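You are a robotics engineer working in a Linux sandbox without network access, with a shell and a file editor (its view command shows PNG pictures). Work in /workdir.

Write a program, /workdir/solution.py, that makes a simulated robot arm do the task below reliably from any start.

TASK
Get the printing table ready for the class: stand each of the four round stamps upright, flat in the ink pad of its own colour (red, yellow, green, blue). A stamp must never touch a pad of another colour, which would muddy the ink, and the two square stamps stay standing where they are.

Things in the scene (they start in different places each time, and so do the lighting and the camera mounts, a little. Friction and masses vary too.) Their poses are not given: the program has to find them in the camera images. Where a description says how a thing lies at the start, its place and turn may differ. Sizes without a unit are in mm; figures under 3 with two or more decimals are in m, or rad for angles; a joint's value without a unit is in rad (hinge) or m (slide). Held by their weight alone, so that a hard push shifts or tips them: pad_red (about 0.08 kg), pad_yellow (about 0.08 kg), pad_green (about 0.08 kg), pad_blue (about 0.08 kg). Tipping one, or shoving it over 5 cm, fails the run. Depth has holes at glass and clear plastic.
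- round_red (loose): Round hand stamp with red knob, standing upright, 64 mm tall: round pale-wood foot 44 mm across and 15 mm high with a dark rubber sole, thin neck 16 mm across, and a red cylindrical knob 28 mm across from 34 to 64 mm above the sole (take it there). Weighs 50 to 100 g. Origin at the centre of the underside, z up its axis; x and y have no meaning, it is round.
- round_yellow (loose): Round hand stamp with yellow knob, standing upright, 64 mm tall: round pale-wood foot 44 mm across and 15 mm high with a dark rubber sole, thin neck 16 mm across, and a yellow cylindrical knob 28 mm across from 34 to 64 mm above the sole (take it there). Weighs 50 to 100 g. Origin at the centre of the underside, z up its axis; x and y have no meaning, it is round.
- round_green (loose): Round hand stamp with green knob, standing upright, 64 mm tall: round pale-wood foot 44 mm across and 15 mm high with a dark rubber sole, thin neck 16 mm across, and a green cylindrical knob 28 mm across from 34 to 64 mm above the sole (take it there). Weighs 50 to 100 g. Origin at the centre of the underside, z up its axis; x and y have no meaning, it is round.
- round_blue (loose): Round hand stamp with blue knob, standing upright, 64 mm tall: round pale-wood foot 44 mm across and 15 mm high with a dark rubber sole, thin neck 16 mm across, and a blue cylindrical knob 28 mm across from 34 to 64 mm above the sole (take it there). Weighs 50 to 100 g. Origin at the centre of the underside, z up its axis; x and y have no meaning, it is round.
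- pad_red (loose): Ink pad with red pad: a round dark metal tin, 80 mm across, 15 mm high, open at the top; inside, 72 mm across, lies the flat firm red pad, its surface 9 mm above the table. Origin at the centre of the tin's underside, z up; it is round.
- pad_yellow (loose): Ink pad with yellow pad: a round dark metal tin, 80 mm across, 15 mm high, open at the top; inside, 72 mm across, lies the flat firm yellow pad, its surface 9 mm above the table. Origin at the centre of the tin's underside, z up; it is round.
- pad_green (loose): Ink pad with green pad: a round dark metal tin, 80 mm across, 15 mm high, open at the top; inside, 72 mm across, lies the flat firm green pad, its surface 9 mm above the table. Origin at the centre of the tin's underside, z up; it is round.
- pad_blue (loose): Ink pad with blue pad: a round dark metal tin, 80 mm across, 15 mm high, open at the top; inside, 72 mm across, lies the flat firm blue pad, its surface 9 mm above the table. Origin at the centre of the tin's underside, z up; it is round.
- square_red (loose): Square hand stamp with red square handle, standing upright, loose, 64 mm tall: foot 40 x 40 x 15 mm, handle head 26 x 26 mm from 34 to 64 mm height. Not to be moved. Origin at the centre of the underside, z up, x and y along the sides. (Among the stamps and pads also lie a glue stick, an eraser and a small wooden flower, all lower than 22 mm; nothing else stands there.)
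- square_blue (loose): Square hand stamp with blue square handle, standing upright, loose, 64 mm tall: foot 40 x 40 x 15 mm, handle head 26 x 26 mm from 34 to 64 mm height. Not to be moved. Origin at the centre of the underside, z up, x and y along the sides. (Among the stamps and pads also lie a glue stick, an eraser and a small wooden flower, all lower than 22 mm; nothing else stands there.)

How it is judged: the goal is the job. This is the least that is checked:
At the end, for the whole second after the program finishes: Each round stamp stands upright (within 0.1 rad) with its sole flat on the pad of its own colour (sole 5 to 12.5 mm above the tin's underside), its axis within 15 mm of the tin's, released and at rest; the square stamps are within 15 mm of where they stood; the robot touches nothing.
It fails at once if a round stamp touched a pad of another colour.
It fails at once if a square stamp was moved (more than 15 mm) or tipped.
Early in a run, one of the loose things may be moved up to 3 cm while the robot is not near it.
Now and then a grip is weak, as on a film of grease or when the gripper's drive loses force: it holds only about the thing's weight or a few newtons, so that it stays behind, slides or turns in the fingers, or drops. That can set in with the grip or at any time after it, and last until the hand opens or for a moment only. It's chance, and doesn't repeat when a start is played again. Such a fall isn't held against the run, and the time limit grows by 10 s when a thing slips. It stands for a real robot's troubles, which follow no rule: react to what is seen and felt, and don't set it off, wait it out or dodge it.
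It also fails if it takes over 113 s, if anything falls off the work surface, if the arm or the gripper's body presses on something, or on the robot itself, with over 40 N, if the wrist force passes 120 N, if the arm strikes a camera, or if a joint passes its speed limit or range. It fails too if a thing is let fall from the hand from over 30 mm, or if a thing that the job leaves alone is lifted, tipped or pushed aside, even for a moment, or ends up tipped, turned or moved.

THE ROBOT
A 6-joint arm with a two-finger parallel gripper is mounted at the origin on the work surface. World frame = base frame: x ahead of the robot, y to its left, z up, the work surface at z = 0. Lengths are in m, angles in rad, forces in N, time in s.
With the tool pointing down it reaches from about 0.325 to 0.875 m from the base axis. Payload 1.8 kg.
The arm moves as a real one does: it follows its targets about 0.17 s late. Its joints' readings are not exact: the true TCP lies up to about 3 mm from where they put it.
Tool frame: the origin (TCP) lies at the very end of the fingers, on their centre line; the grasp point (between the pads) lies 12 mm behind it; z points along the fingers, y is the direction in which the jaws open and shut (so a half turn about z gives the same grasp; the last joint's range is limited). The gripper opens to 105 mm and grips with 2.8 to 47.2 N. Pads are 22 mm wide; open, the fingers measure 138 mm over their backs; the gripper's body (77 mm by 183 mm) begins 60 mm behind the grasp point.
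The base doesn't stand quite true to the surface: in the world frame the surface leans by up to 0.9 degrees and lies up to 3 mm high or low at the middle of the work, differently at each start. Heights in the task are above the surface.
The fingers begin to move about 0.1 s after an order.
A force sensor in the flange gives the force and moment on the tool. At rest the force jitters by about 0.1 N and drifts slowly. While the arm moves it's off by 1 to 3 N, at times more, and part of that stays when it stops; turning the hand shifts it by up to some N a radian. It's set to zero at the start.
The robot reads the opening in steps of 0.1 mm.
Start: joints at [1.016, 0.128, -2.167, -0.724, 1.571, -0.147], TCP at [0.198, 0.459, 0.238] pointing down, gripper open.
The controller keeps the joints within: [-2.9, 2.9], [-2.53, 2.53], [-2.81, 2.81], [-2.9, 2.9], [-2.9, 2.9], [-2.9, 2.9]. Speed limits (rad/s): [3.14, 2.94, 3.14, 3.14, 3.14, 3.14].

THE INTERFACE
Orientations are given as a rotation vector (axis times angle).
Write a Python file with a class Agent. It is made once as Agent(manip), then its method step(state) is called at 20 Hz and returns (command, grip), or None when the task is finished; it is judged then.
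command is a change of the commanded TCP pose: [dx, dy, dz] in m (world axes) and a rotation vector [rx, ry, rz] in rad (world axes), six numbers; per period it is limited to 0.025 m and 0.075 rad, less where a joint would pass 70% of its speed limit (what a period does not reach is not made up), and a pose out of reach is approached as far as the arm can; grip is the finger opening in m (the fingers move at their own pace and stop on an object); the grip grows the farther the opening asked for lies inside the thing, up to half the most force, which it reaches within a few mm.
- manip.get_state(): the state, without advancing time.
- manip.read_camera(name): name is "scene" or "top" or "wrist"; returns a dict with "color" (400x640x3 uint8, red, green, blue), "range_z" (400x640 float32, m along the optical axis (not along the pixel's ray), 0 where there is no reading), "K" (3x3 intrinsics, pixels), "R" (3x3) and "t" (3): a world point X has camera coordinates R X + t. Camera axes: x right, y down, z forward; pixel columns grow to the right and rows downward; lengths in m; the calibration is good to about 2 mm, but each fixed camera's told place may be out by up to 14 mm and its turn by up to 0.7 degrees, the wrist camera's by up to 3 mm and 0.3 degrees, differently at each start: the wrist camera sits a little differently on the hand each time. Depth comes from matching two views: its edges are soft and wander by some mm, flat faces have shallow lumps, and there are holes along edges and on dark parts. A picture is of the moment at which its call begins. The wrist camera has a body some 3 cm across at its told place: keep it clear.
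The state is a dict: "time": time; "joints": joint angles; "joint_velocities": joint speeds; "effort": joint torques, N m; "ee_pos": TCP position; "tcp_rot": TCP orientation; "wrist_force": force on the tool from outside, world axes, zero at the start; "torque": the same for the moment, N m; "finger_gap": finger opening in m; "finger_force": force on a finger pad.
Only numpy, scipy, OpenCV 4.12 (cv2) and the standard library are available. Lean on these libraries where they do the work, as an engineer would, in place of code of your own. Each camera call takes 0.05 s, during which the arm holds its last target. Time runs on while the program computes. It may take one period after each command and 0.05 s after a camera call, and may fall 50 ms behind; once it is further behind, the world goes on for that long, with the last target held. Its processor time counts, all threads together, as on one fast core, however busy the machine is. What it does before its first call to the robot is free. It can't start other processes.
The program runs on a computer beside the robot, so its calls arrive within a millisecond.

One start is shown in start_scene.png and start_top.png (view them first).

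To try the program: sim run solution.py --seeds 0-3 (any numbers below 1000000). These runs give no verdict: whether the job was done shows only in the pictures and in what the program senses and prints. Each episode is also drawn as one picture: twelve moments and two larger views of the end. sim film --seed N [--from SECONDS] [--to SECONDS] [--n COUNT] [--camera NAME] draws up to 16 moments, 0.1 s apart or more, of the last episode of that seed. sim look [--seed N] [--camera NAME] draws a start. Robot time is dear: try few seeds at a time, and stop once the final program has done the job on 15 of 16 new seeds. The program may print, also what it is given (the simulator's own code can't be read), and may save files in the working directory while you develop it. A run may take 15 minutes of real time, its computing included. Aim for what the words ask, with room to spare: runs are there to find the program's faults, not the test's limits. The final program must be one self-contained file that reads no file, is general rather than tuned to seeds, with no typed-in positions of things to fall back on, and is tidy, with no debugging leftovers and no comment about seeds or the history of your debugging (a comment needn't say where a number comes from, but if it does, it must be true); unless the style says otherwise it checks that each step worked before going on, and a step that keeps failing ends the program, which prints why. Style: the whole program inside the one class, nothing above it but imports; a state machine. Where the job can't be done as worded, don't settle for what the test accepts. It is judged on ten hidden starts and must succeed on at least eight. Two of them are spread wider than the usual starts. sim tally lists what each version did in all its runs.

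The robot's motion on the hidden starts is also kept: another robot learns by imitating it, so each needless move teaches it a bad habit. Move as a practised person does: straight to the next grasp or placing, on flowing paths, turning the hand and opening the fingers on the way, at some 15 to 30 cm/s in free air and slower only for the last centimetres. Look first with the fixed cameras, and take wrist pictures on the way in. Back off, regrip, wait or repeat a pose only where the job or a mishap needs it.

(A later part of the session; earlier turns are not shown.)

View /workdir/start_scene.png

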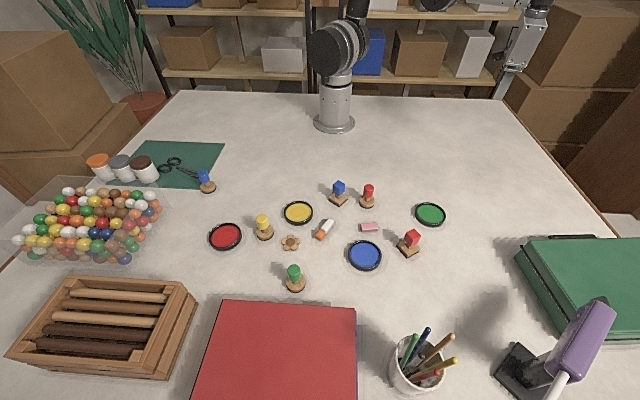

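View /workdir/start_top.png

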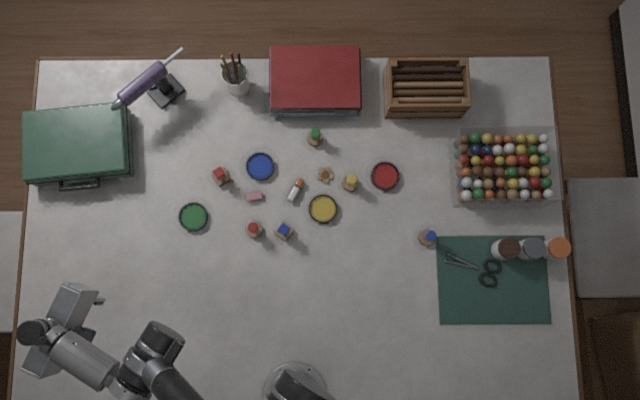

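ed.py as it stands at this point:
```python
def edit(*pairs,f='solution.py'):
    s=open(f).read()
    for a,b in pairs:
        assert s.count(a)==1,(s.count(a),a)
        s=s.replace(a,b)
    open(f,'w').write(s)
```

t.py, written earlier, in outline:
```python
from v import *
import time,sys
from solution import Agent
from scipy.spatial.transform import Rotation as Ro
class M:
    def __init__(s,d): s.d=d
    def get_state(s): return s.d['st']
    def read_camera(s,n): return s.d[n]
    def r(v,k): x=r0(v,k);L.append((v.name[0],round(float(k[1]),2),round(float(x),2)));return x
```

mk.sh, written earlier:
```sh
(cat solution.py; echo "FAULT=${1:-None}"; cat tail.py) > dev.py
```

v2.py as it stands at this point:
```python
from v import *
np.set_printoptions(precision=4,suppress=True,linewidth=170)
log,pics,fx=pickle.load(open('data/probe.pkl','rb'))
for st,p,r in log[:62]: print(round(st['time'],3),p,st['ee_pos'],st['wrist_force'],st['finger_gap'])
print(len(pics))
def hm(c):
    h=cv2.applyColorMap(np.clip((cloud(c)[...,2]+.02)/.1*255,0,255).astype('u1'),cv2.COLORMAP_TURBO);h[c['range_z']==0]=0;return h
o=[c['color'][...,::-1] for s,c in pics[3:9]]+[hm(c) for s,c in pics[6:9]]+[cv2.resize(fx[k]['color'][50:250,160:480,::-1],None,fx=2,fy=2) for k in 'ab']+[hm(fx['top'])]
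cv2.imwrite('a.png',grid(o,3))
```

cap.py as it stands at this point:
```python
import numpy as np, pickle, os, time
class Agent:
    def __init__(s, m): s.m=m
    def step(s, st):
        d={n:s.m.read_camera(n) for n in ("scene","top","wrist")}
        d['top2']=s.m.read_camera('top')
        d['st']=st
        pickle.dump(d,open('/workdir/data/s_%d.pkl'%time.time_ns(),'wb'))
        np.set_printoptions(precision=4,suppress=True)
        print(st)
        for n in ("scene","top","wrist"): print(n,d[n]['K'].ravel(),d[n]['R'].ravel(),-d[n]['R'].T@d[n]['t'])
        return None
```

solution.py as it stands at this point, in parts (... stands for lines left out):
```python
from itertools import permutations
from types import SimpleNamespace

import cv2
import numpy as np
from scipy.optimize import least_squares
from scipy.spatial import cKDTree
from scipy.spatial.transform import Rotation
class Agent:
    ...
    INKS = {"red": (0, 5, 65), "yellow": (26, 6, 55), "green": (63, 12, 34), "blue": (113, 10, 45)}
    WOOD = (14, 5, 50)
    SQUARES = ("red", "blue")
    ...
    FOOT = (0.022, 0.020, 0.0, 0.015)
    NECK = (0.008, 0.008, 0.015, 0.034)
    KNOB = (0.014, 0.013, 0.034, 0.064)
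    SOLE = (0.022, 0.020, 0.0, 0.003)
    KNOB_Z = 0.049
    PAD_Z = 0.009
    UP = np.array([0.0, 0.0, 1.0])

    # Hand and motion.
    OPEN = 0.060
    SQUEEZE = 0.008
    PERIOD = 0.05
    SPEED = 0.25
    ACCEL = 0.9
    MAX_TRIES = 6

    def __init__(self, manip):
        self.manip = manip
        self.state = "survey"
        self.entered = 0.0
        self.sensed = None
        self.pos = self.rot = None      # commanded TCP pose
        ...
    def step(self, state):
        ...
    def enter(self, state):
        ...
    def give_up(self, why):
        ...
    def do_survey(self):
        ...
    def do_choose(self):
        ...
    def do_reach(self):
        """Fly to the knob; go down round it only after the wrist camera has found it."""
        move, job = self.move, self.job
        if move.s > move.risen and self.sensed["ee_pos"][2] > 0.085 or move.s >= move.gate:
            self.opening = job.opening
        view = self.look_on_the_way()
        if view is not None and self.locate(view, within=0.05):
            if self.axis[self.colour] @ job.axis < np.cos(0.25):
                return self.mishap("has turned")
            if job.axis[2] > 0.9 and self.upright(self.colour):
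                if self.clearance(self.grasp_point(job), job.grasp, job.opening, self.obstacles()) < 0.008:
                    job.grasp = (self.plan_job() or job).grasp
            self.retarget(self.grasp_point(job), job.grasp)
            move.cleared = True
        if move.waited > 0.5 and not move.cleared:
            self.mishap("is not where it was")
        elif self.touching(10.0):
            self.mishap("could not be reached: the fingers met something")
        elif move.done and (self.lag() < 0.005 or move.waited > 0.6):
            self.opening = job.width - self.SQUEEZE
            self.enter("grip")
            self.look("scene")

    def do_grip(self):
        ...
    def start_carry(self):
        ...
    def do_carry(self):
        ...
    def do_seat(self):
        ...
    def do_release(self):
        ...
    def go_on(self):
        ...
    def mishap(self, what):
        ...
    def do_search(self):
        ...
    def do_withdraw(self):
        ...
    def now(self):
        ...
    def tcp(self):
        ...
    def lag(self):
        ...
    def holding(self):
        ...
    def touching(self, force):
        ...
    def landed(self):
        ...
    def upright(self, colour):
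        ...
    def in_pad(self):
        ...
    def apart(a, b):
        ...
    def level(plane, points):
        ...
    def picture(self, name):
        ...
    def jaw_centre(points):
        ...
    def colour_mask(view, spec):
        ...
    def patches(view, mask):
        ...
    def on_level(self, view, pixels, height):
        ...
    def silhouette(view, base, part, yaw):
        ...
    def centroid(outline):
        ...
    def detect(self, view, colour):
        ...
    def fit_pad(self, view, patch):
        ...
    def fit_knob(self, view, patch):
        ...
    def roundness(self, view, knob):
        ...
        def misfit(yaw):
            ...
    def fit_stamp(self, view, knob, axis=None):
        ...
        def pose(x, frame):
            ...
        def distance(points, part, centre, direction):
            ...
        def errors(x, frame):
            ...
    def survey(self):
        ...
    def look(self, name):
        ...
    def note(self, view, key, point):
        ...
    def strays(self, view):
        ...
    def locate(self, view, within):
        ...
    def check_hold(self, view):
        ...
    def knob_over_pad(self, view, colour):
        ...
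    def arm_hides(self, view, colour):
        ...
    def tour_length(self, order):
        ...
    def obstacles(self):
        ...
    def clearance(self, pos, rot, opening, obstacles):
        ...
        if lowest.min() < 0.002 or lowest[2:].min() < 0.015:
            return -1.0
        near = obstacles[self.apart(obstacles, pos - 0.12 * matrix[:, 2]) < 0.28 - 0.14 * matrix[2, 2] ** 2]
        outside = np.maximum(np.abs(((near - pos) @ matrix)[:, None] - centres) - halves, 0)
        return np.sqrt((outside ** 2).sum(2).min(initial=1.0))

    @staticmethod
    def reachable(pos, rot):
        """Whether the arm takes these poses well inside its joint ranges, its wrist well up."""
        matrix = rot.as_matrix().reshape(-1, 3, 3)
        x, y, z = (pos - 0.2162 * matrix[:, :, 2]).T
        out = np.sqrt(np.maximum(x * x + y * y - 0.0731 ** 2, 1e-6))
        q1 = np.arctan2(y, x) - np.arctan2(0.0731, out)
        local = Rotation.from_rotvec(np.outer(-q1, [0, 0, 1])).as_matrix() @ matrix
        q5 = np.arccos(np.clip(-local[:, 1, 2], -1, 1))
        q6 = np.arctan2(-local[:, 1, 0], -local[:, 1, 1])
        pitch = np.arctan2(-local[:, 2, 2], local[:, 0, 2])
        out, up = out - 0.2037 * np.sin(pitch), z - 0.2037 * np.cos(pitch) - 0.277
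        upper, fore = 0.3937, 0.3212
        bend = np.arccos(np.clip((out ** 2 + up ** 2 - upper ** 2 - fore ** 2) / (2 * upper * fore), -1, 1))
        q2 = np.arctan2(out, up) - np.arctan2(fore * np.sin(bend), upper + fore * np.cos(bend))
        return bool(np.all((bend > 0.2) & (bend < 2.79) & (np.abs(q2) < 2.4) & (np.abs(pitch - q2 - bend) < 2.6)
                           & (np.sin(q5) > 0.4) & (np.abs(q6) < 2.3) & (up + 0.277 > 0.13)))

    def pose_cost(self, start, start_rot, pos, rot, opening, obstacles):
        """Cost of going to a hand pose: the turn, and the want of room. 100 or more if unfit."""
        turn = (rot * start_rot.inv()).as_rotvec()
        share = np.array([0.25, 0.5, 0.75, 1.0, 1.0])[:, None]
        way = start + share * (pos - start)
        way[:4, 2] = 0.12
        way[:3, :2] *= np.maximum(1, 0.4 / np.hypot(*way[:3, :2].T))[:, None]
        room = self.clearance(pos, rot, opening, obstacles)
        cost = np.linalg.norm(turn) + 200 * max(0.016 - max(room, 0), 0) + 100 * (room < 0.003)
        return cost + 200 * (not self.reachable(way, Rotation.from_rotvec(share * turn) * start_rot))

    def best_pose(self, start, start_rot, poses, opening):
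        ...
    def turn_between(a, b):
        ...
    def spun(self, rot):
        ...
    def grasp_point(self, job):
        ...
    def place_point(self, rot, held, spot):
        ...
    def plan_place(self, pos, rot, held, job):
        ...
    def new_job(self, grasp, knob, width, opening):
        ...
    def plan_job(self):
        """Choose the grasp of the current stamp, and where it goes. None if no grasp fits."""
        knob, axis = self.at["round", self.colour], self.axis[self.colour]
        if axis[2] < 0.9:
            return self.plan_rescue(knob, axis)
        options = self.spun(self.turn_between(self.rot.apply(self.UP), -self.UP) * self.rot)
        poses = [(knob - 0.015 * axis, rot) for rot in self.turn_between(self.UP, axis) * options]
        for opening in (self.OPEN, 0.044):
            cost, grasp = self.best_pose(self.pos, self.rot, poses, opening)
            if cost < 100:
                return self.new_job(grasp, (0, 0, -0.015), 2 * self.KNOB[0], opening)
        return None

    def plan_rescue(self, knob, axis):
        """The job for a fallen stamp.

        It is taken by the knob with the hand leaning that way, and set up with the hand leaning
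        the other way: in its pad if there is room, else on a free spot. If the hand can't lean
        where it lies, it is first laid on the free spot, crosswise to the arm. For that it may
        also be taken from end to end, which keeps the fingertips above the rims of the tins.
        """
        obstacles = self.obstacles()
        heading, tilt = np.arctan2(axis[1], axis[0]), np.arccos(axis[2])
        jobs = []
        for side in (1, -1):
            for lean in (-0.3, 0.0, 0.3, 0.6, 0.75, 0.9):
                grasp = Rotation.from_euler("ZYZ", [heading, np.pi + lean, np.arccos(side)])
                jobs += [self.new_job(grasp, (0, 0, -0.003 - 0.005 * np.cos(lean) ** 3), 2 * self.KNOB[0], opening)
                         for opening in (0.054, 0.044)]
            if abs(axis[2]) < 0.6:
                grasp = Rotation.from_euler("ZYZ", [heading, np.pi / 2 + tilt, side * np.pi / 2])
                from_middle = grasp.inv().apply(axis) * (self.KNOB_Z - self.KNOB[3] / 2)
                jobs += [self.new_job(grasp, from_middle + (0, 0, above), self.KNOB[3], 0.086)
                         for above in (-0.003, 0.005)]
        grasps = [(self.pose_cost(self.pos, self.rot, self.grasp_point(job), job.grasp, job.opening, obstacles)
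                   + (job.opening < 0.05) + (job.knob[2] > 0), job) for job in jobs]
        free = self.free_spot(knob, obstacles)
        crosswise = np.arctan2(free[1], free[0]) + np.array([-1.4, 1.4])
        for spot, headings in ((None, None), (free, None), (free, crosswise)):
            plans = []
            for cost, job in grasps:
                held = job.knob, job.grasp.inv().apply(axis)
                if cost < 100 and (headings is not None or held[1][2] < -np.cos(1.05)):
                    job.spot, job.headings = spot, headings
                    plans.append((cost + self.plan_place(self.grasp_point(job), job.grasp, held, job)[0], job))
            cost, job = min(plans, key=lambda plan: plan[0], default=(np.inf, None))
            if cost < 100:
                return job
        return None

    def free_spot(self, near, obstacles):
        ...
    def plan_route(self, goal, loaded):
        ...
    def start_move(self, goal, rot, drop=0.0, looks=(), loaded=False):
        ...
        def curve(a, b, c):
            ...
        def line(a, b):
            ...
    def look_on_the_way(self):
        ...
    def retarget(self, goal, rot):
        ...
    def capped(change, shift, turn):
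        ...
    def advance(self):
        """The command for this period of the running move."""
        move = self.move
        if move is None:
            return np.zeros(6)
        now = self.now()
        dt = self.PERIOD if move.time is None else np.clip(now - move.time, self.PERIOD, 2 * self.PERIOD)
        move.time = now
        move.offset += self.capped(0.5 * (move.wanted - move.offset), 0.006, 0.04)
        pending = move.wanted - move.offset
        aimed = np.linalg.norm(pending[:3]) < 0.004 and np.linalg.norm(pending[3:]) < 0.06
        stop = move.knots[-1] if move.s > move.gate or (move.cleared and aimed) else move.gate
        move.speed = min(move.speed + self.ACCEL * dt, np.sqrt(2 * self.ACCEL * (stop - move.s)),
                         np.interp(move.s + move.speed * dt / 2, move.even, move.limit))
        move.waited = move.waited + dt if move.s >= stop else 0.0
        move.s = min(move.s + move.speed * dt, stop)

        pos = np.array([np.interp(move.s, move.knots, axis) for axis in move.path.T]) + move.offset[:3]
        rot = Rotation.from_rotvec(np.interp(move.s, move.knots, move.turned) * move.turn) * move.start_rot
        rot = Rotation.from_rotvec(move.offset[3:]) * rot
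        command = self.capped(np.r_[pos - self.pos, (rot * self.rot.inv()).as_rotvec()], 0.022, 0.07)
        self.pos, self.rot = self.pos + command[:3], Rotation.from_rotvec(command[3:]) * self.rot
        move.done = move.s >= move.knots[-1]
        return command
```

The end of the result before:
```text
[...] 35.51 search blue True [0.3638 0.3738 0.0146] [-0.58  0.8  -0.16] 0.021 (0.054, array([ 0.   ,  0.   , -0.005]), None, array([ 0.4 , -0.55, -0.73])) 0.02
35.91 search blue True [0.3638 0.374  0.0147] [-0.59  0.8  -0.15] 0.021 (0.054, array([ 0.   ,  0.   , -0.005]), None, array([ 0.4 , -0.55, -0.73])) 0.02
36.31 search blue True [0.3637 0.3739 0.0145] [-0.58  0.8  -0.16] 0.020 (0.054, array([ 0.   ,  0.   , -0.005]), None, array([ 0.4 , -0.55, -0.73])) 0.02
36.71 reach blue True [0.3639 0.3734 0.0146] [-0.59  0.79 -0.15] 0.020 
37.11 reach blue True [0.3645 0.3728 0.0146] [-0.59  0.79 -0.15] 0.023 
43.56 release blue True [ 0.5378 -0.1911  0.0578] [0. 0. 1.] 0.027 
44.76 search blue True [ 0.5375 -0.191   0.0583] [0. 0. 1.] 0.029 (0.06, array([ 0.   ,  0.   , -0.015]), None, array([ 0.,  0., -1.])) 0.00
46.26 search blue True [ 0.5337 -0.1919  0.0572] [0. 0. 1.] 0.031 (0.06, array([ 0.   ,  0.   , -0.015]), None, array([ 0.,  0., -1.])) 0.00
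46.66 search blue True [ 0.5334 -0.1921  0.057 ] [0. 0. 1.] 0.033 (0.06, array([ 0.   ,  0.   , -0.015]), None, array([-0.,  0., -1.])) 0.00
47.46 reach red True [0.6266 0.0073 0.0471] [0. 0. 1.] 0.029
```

```bash
cd /workdir; python3 - <<'E'
from ed import edit
s=open('solution.py').read()
def span(a,b): i=s.index(a); return s[i:s.index(b,i)]
edit(
('''    def reachable(pos, rot):
        """Whether the arm takes these poses well inside its joint ranges, its wrist well up."""''',
'''    def joints_for(pos, rot):
        """Inverse kinematics, elbow up: joint angles (6 x n), and the height of the fourth joint."""'''),
(span('        return bool(np.all((bend','    def pose_cost'),
'''        return np.array([q1, q2, -bend, pitch - q2 - bend, q5, q6]), up + 0.277

    def reachable(self, pos, rot):
        """Whether the arm takes these poses inside its joint ranges, with its wrist well up."""
        (_, q2, q3, q4, q5, q6), height = self.joints_for(pos, rot)
        return np.all((np.abs(q2) < 2.4) & (q3 < -0.2) & (q3 > -2.79) & (np.abs(q4) < 2.6)
                      & (np.sin(q5) > 0.4) & (np.abs(q6) < 2.3) & (height > 0.13))

'''),
('''0.022, 0.07)
''','''0.024, 0.07)
        turns = Rotation.from_rotvec([np.zeros(3), command[3:]]) * self.rot
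        joints = self.joints_for(np.array([self.pos, self.pos + command[:3]]), turns)[0]
        command /= max(1, np.abs(np.diff(joints)).max() / (self.JOINT_SPEED * self.PERIOD))
'''),
('''    ACCEL = 0.9
''','''    ACCEL = 0.9
    JOINT_SPEED = 1.85      # below the speed at which the controller cuts a command short
'''),
(span('        options = self.spun(self.turn_between(self.rot.apply','    def plan_rescue'),
'''        down = self.turn_between(self.rot.apply(self.UP), -self.UP) * self.rot
        options = self.turn_between(self.UP, axis) * self.spun(down)
        # A leaning hand reaches a little nearer to the base, or farther from it.
        for lean, opening in product((0.0, 0.25, -0.25), (self.OPEN, 0.044)):
            poses = [(knob + 0.015 * rot.apply(self.UP), rot) for rot in options * Rotation.from_euler("y", lean)]
            cost, grasp = self.best_pose(self.pos, self.rot, poses, opening)
            job = self.new_job(grasp, (0, 0, -0.015), 2 * self.KNOB[0], opening)
            held = job.knob, grasp.inv().apply(axis)
            if cost + self.plan_place(self.grasp_point(job), grasp, held, job)[0] < 100:
                return job
        return None

'''),
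('import permutations','import permutations, product'),
('job.grasp = (self.plan_job() or job).grasp','job = self.job = self.plan_job() or job'),
)
E
cat > t6.py <<'E'
from t import *
log,pics,fx=pickle.load(open('data/probe.pkl','rb'))
print(np.max([abs(Agent.joints_for(s['ee_pos'],Ro.from_rotvec(s['tcp_rot']))[0][:,0]-s['joints']) for s,_,_ in log],0))
E
python3 t6.py; sh mk.sh "(1,0.35,0.075)"; sim run dev.py --seeds 9-12 | grep -v stands
cat > cap.py <<'E'
import pickle, time
class Agent:
    def __init__(s, m): s.m=m
    def step(s, st):
        d={n:s.m.read_camera(n) for n in ("scene","top")}; d['st']=st; n=time.time_ns(); print(n)
        pickle.dump(d,open('/workdir/data/s_%d.pkl'%n,'wb'))
E
sim run cap.py --seeds 100-131 > cap.txt
cat > t7.py <<'E'
from t import *
import re
ids=dict((b,a) for a,b in re.findall(r'seed (\d+): ran.*?printed:\s+(\d+)',open('cap.txt').read(),re.S))
ims=[]
for f in sorted(glob.glob('data/s_*')):
    d=pickle.load(open(f,'rb'));a=Agent(M(d));a.pos,a.rot=a.tcp()
    r0=a.roundness;L=[]
    def r(v,k): x=r0(v,k);L.append((k,x));return x
    a.roundness=r;ok=a.survey();print(ids.get(f[7:-4]),ok,end=' ')
    if not ok: print(f);continue
    print([round(float(sum(x for k,x in L if a.apart(k,a.at[n,c])<.03)),2) for c in a.SQUARES for n in('round','square')],end=' ')
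    P=np.array(list(a.at.values()));print('r %.2f %.2f y %.2f %.2f'%(np.hypot(*P.T[:2]).min(),np.hypot(*P.T[:2]).max(),P[:,1].min(),P[:,1].max()),end=' miss: ')
    for n in('top','scene'):
        v=a.picture(n)
        for (k,c),p in a.at.items():
            if not any(a.apart(x.point+v.offset,p)<.012 for x in a.detect(v,c)[k!='pad']): print(n,k,c,end='; ')
    print()
    row=[]
    for key in [('round',c) for c in a.INKS]+[('square',c) for c in a.SQUARES]:
        q=v.project@(a.at[key]-v.offset-v.eye-[0,0,.02]);row.append(cv2.resize(cv2.getRectSubPix(d['scene']['color'],(36,44),tuple(q[:2]/q[2])),None,fx=2,fy=2)[...,::-1])
    ims.append(np.hstack(row+[np.zeros((88,10,3),'u1')]))
cv2.imwrite('a.png',grid(ims,4))
E
python3 t7.py
```

View /workdir/a.png

```text
[0.     0.0001 0.0001 0.0001 0.     0.    ]
seed 9: ran (39.25 s, 0.95 s of it while the program computed)
  peaks (forces smoothed over 0.04 s; joint_speed as a share of its limit): {'wrist_N': 20.76, 'joint_speed': 0.54}
  printed:
    t 4.5 carry [0.5128 0.0133 0.0923]
    The red stamp INJECTED.
       t 12.4 off [-0.1334 -0.0839  0.0087]
    t 12.4 release [ 0.2709 -0.344   0.0193]
    The red stamp does not stand in its pad yet.
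       t 21.2 off [0.0016 0.0006 0.0488]
       t 27.4 off [0.0031 0.0017 0.0489]
       t 32.2 off [0.0025 0.0001 0.049 ]
       t 36.5 off [0.0031 0.0003 0.0487]
    All four round stamps stand in their pads.
    id 41810
seed 10: ran (25.32 s, 0.57 s of it while the program computed)
  peaks (forces smoothed over 0.04 s; joint_speed as a share of its limit): {'wrist_N': 15.84, 'joint_speed': 0.3}
  printed:
    t 3.6 carry [0.531  0.1866 0.0956]
    The red stamp INJECTED.
       t 8.1 off [0.002  0.0006 0.0494]
       t 12.6 off [0.0016 0.0008 0.049 ]
       t 18.4 off [0.0016 0.     0.0492]
       t 22.9 off [0.0005 0.0003 0.049 ]
    All four round stamps stand in their pads.
    id 07546
seed 11: ran (27.65 s, 0.75 s of it while the program computed)
  peaks (forces smoothed over 0.04 s; joint_speed as a share of its limit): {'wrist_N': 11.96, 'joint_speed': 0.33}
  printed:
    t 4.0 carry [0.4938 0.0579 0.0958]
    The green stamp INJECTED.
       t 9.0 off [0.0032 0.0025 0.0484]
       t 13.4 off [0.0026 0.0004 0.0486]
       t 18.9 off [ 0.0022 -0.0003  0.0485]
       t 25.0 off [0.0017 0.0011 0.0485]
    All four round stamps stand in their pads.
    id 59921
seed 12: ran (40.38 s, 0.97 s of it while the program computed)
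  peaks (forces smoothed over 0.04 s; joint_speed as a share of its limit): {'wrist_N': 19.76, 'joint_speed': 0.5}
  printed:
    t 3.5 carry [0.4936 0.2868 0.0953]
    The blue stamp INJECTED.
       t 9.6 off [-0.1415 -0.0037  0.0067]
    t 9.6 release [0.3735 0.3601 0.0137]
    The blue stamp does not stand in its pad yet.
       t 15.3 off [-0.1433 -0.0036  0.0068]
    t 15.3 release [0.3734 0.3615 0.0149]
    The blue stamp does not stand in its pad yet.
       t 23.0 off [0.0021 0.0012 0.0489]
       t 28.4 off [ 0.0029 -0.0002  0.0492]
       t 32.6 off [ 0.0032 -0.0012  0.049 ]
       t 37.5 off [ 0.0029 -0.0015  0.049 ]
    All four round stamps stand in their pads.
    id 05391
seed 9 drawn, picture: /workdir/pics/film_25_9.png
seed 10 drawn, picture: /workdir/pics/film_25_10.png
seed 11 drawn, picture: /workdir/pics/film_25_11.png
seed 12 drawn, picture: /workdir/pics/film_25_12.png
4 run
None True [0.51, -0.11, 0.43, -0.19] r 0.44 0.67 y -0.35 0.20 miss: 
None True [0.35, -0.3, 0.38, -0.14] r 0.45 0.68 y -0.29 0.32 miss: 
None True [0.59, -0.36, 0.53, -0.19] r 0.43 0.71 y -0.34 0.22 miss: 
None True [0.3, -0.22, 0.5, -0.2] r 0.43 0.68 y -0.34 0.26 miss: 
None True [0.5, -0.3, 0.38, -0.42] r 0.45 0.65 y -0.34 0.29 miss: 
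None True [0.54, -0.37, 0.33, -0.28] r 0.42 0.71 y -0.34 0.29 miss: 
None True [0.37, -0.24, 0.44, -0.27] r 0.50 0.70 y -0.35 0.25 miss: 
None True [0.46, -0.17, 0.44, -0.12] r 0.37 0.67 y -0.20 0.36 miss: scene square red; scene pad yellow; 
103 True [0.37, -0.4, 0.47, -0.19] r 0.47 0.69 y -0.30 0.30 miss: 
100 True [0.18, -0.49, 0.55, -0.36] r 0.45 0.71 y -0.36 0.29 miss: 
101 True [0.25, -0.13, 0.41, -0.07] r 0.42 0.64 y -0.33 0.20 miss: 
102 True [0.19, -0.25, 0.44, -0.42] r 0.49 0.69 y -0.33 0.31 miss: 
104 True [0.48, -0.39, 0.29, -0.17] r 0.44 0.68 y -0.33 0.21 miss: 
105 True [0.44, -0.43, 0.38, -0.59] r 0.49 0.71 y -0.30 0.33 miss: 
106 True [0.27, -0.24, 0.55, 0.02] r 0.43 0.67 y -0.38 0.19 miss: 
107 True [0.37, -0.18, 0.41, -0.22] r 0.45 0.71 y -0.27 0.35 miss: 
108 True [0.28, -0.3, 0.34, -0.3] r 0.42 0.66 y -0.22 0.36 miss: 
109 True [0.46, -0.25, 0.27, -0.27] r 0.44 0.67 y -0.28 0.26 miss: 
110 True [0.24, -0.42, 0.28, -0.19] r 0.41 0.68 y -0.27 0.20 miss: 
111 True [0.56, -0.34, 0.51, -0.57] r 0.42 0.66 y -0.24 0.37 miss: 
112 True [0.76, -0.7, 0.63, -0.13] r 0.44 0.71 y -0.33 0.29 miss: scene pad red; 
113 True [0.3, -0.19, 0.51, -0.34] r 0.45 0.70 y -0.34 0.18 miss: 
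114 True [0.38, -0.16, 0.32, -0.22] r 0.32 0.71 y -0.17 0.30 miss: 
115 True [0.29, -0.28, 0.41, -0.38] r 0.47 0.69 y -0.30 0.40 miss: 
116 True [0.59, -0.45, 0.54, -0.36] r 0.48 0.71 y -0.32 0.27 miss: 
117 True [0.73, -0.3, 0.51, -0.58] r 0.42 0.64 y -0.32 0.29 miss: 
118 True [0.43, -0.23, 0.44, -0.38] r 0.46 0.69 y -0.34 0.30 miss: 
119 True [0.52, -0.34, 0.22, -0.28] r 0.41 0.70 y -0.24 0.33 miss: 
120 True [0.24, -0.22, 0.39, -0.24] r 0.46 0.66 y -0.34 0.26 miss: 
121 True [0.76, -0.55, 0.68, -0.19] r 0.43 0.69 y -0.31 0.27 miss: 
122 True [0.3, -0.42, 0.5, -0.1] r 0.41 0.69 y -0.28 0.19 miss: 
123 True [0.29, -0.14, 0.45, -0.22] r 0.44 0.74 y -0.35 0.23 miss: 
124 True [0.31, -0.25, 0.47, -0.34] r 0.47 0.70 y -0.27 0.24 miss: 
125 True [0.39, -0.23, 0.45, -0.34] r 0.49 0.71 y -0.34 0.31 miss: 
126 True [0.32, -0.34, 0.31, -0.38] r 0.44 0.69 y -0.28 0.28 miss: 
127 True [0.42, -0.58, 0.3, -0.33] r 0.36 0.66 y -0.24 0.24 miss: 
128 True [0.2, -0.17, 0.5, -0.19] r 0.43 0.71 y -0.24 0.17 miss: 
129 True [0.64, -0.49, 0.43, -0.35] r 0.43 0.66 y -0.33 0.31 miss: 
130 True [0.43, -0.49, 0.55, -0.22] r 0.43 0.69 y -0.35 0.23 miss: 
131 True [0.34, -0.32, 0.47, -0.13] r 0.42 0.69 y -0.27 0.36 miss:
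```

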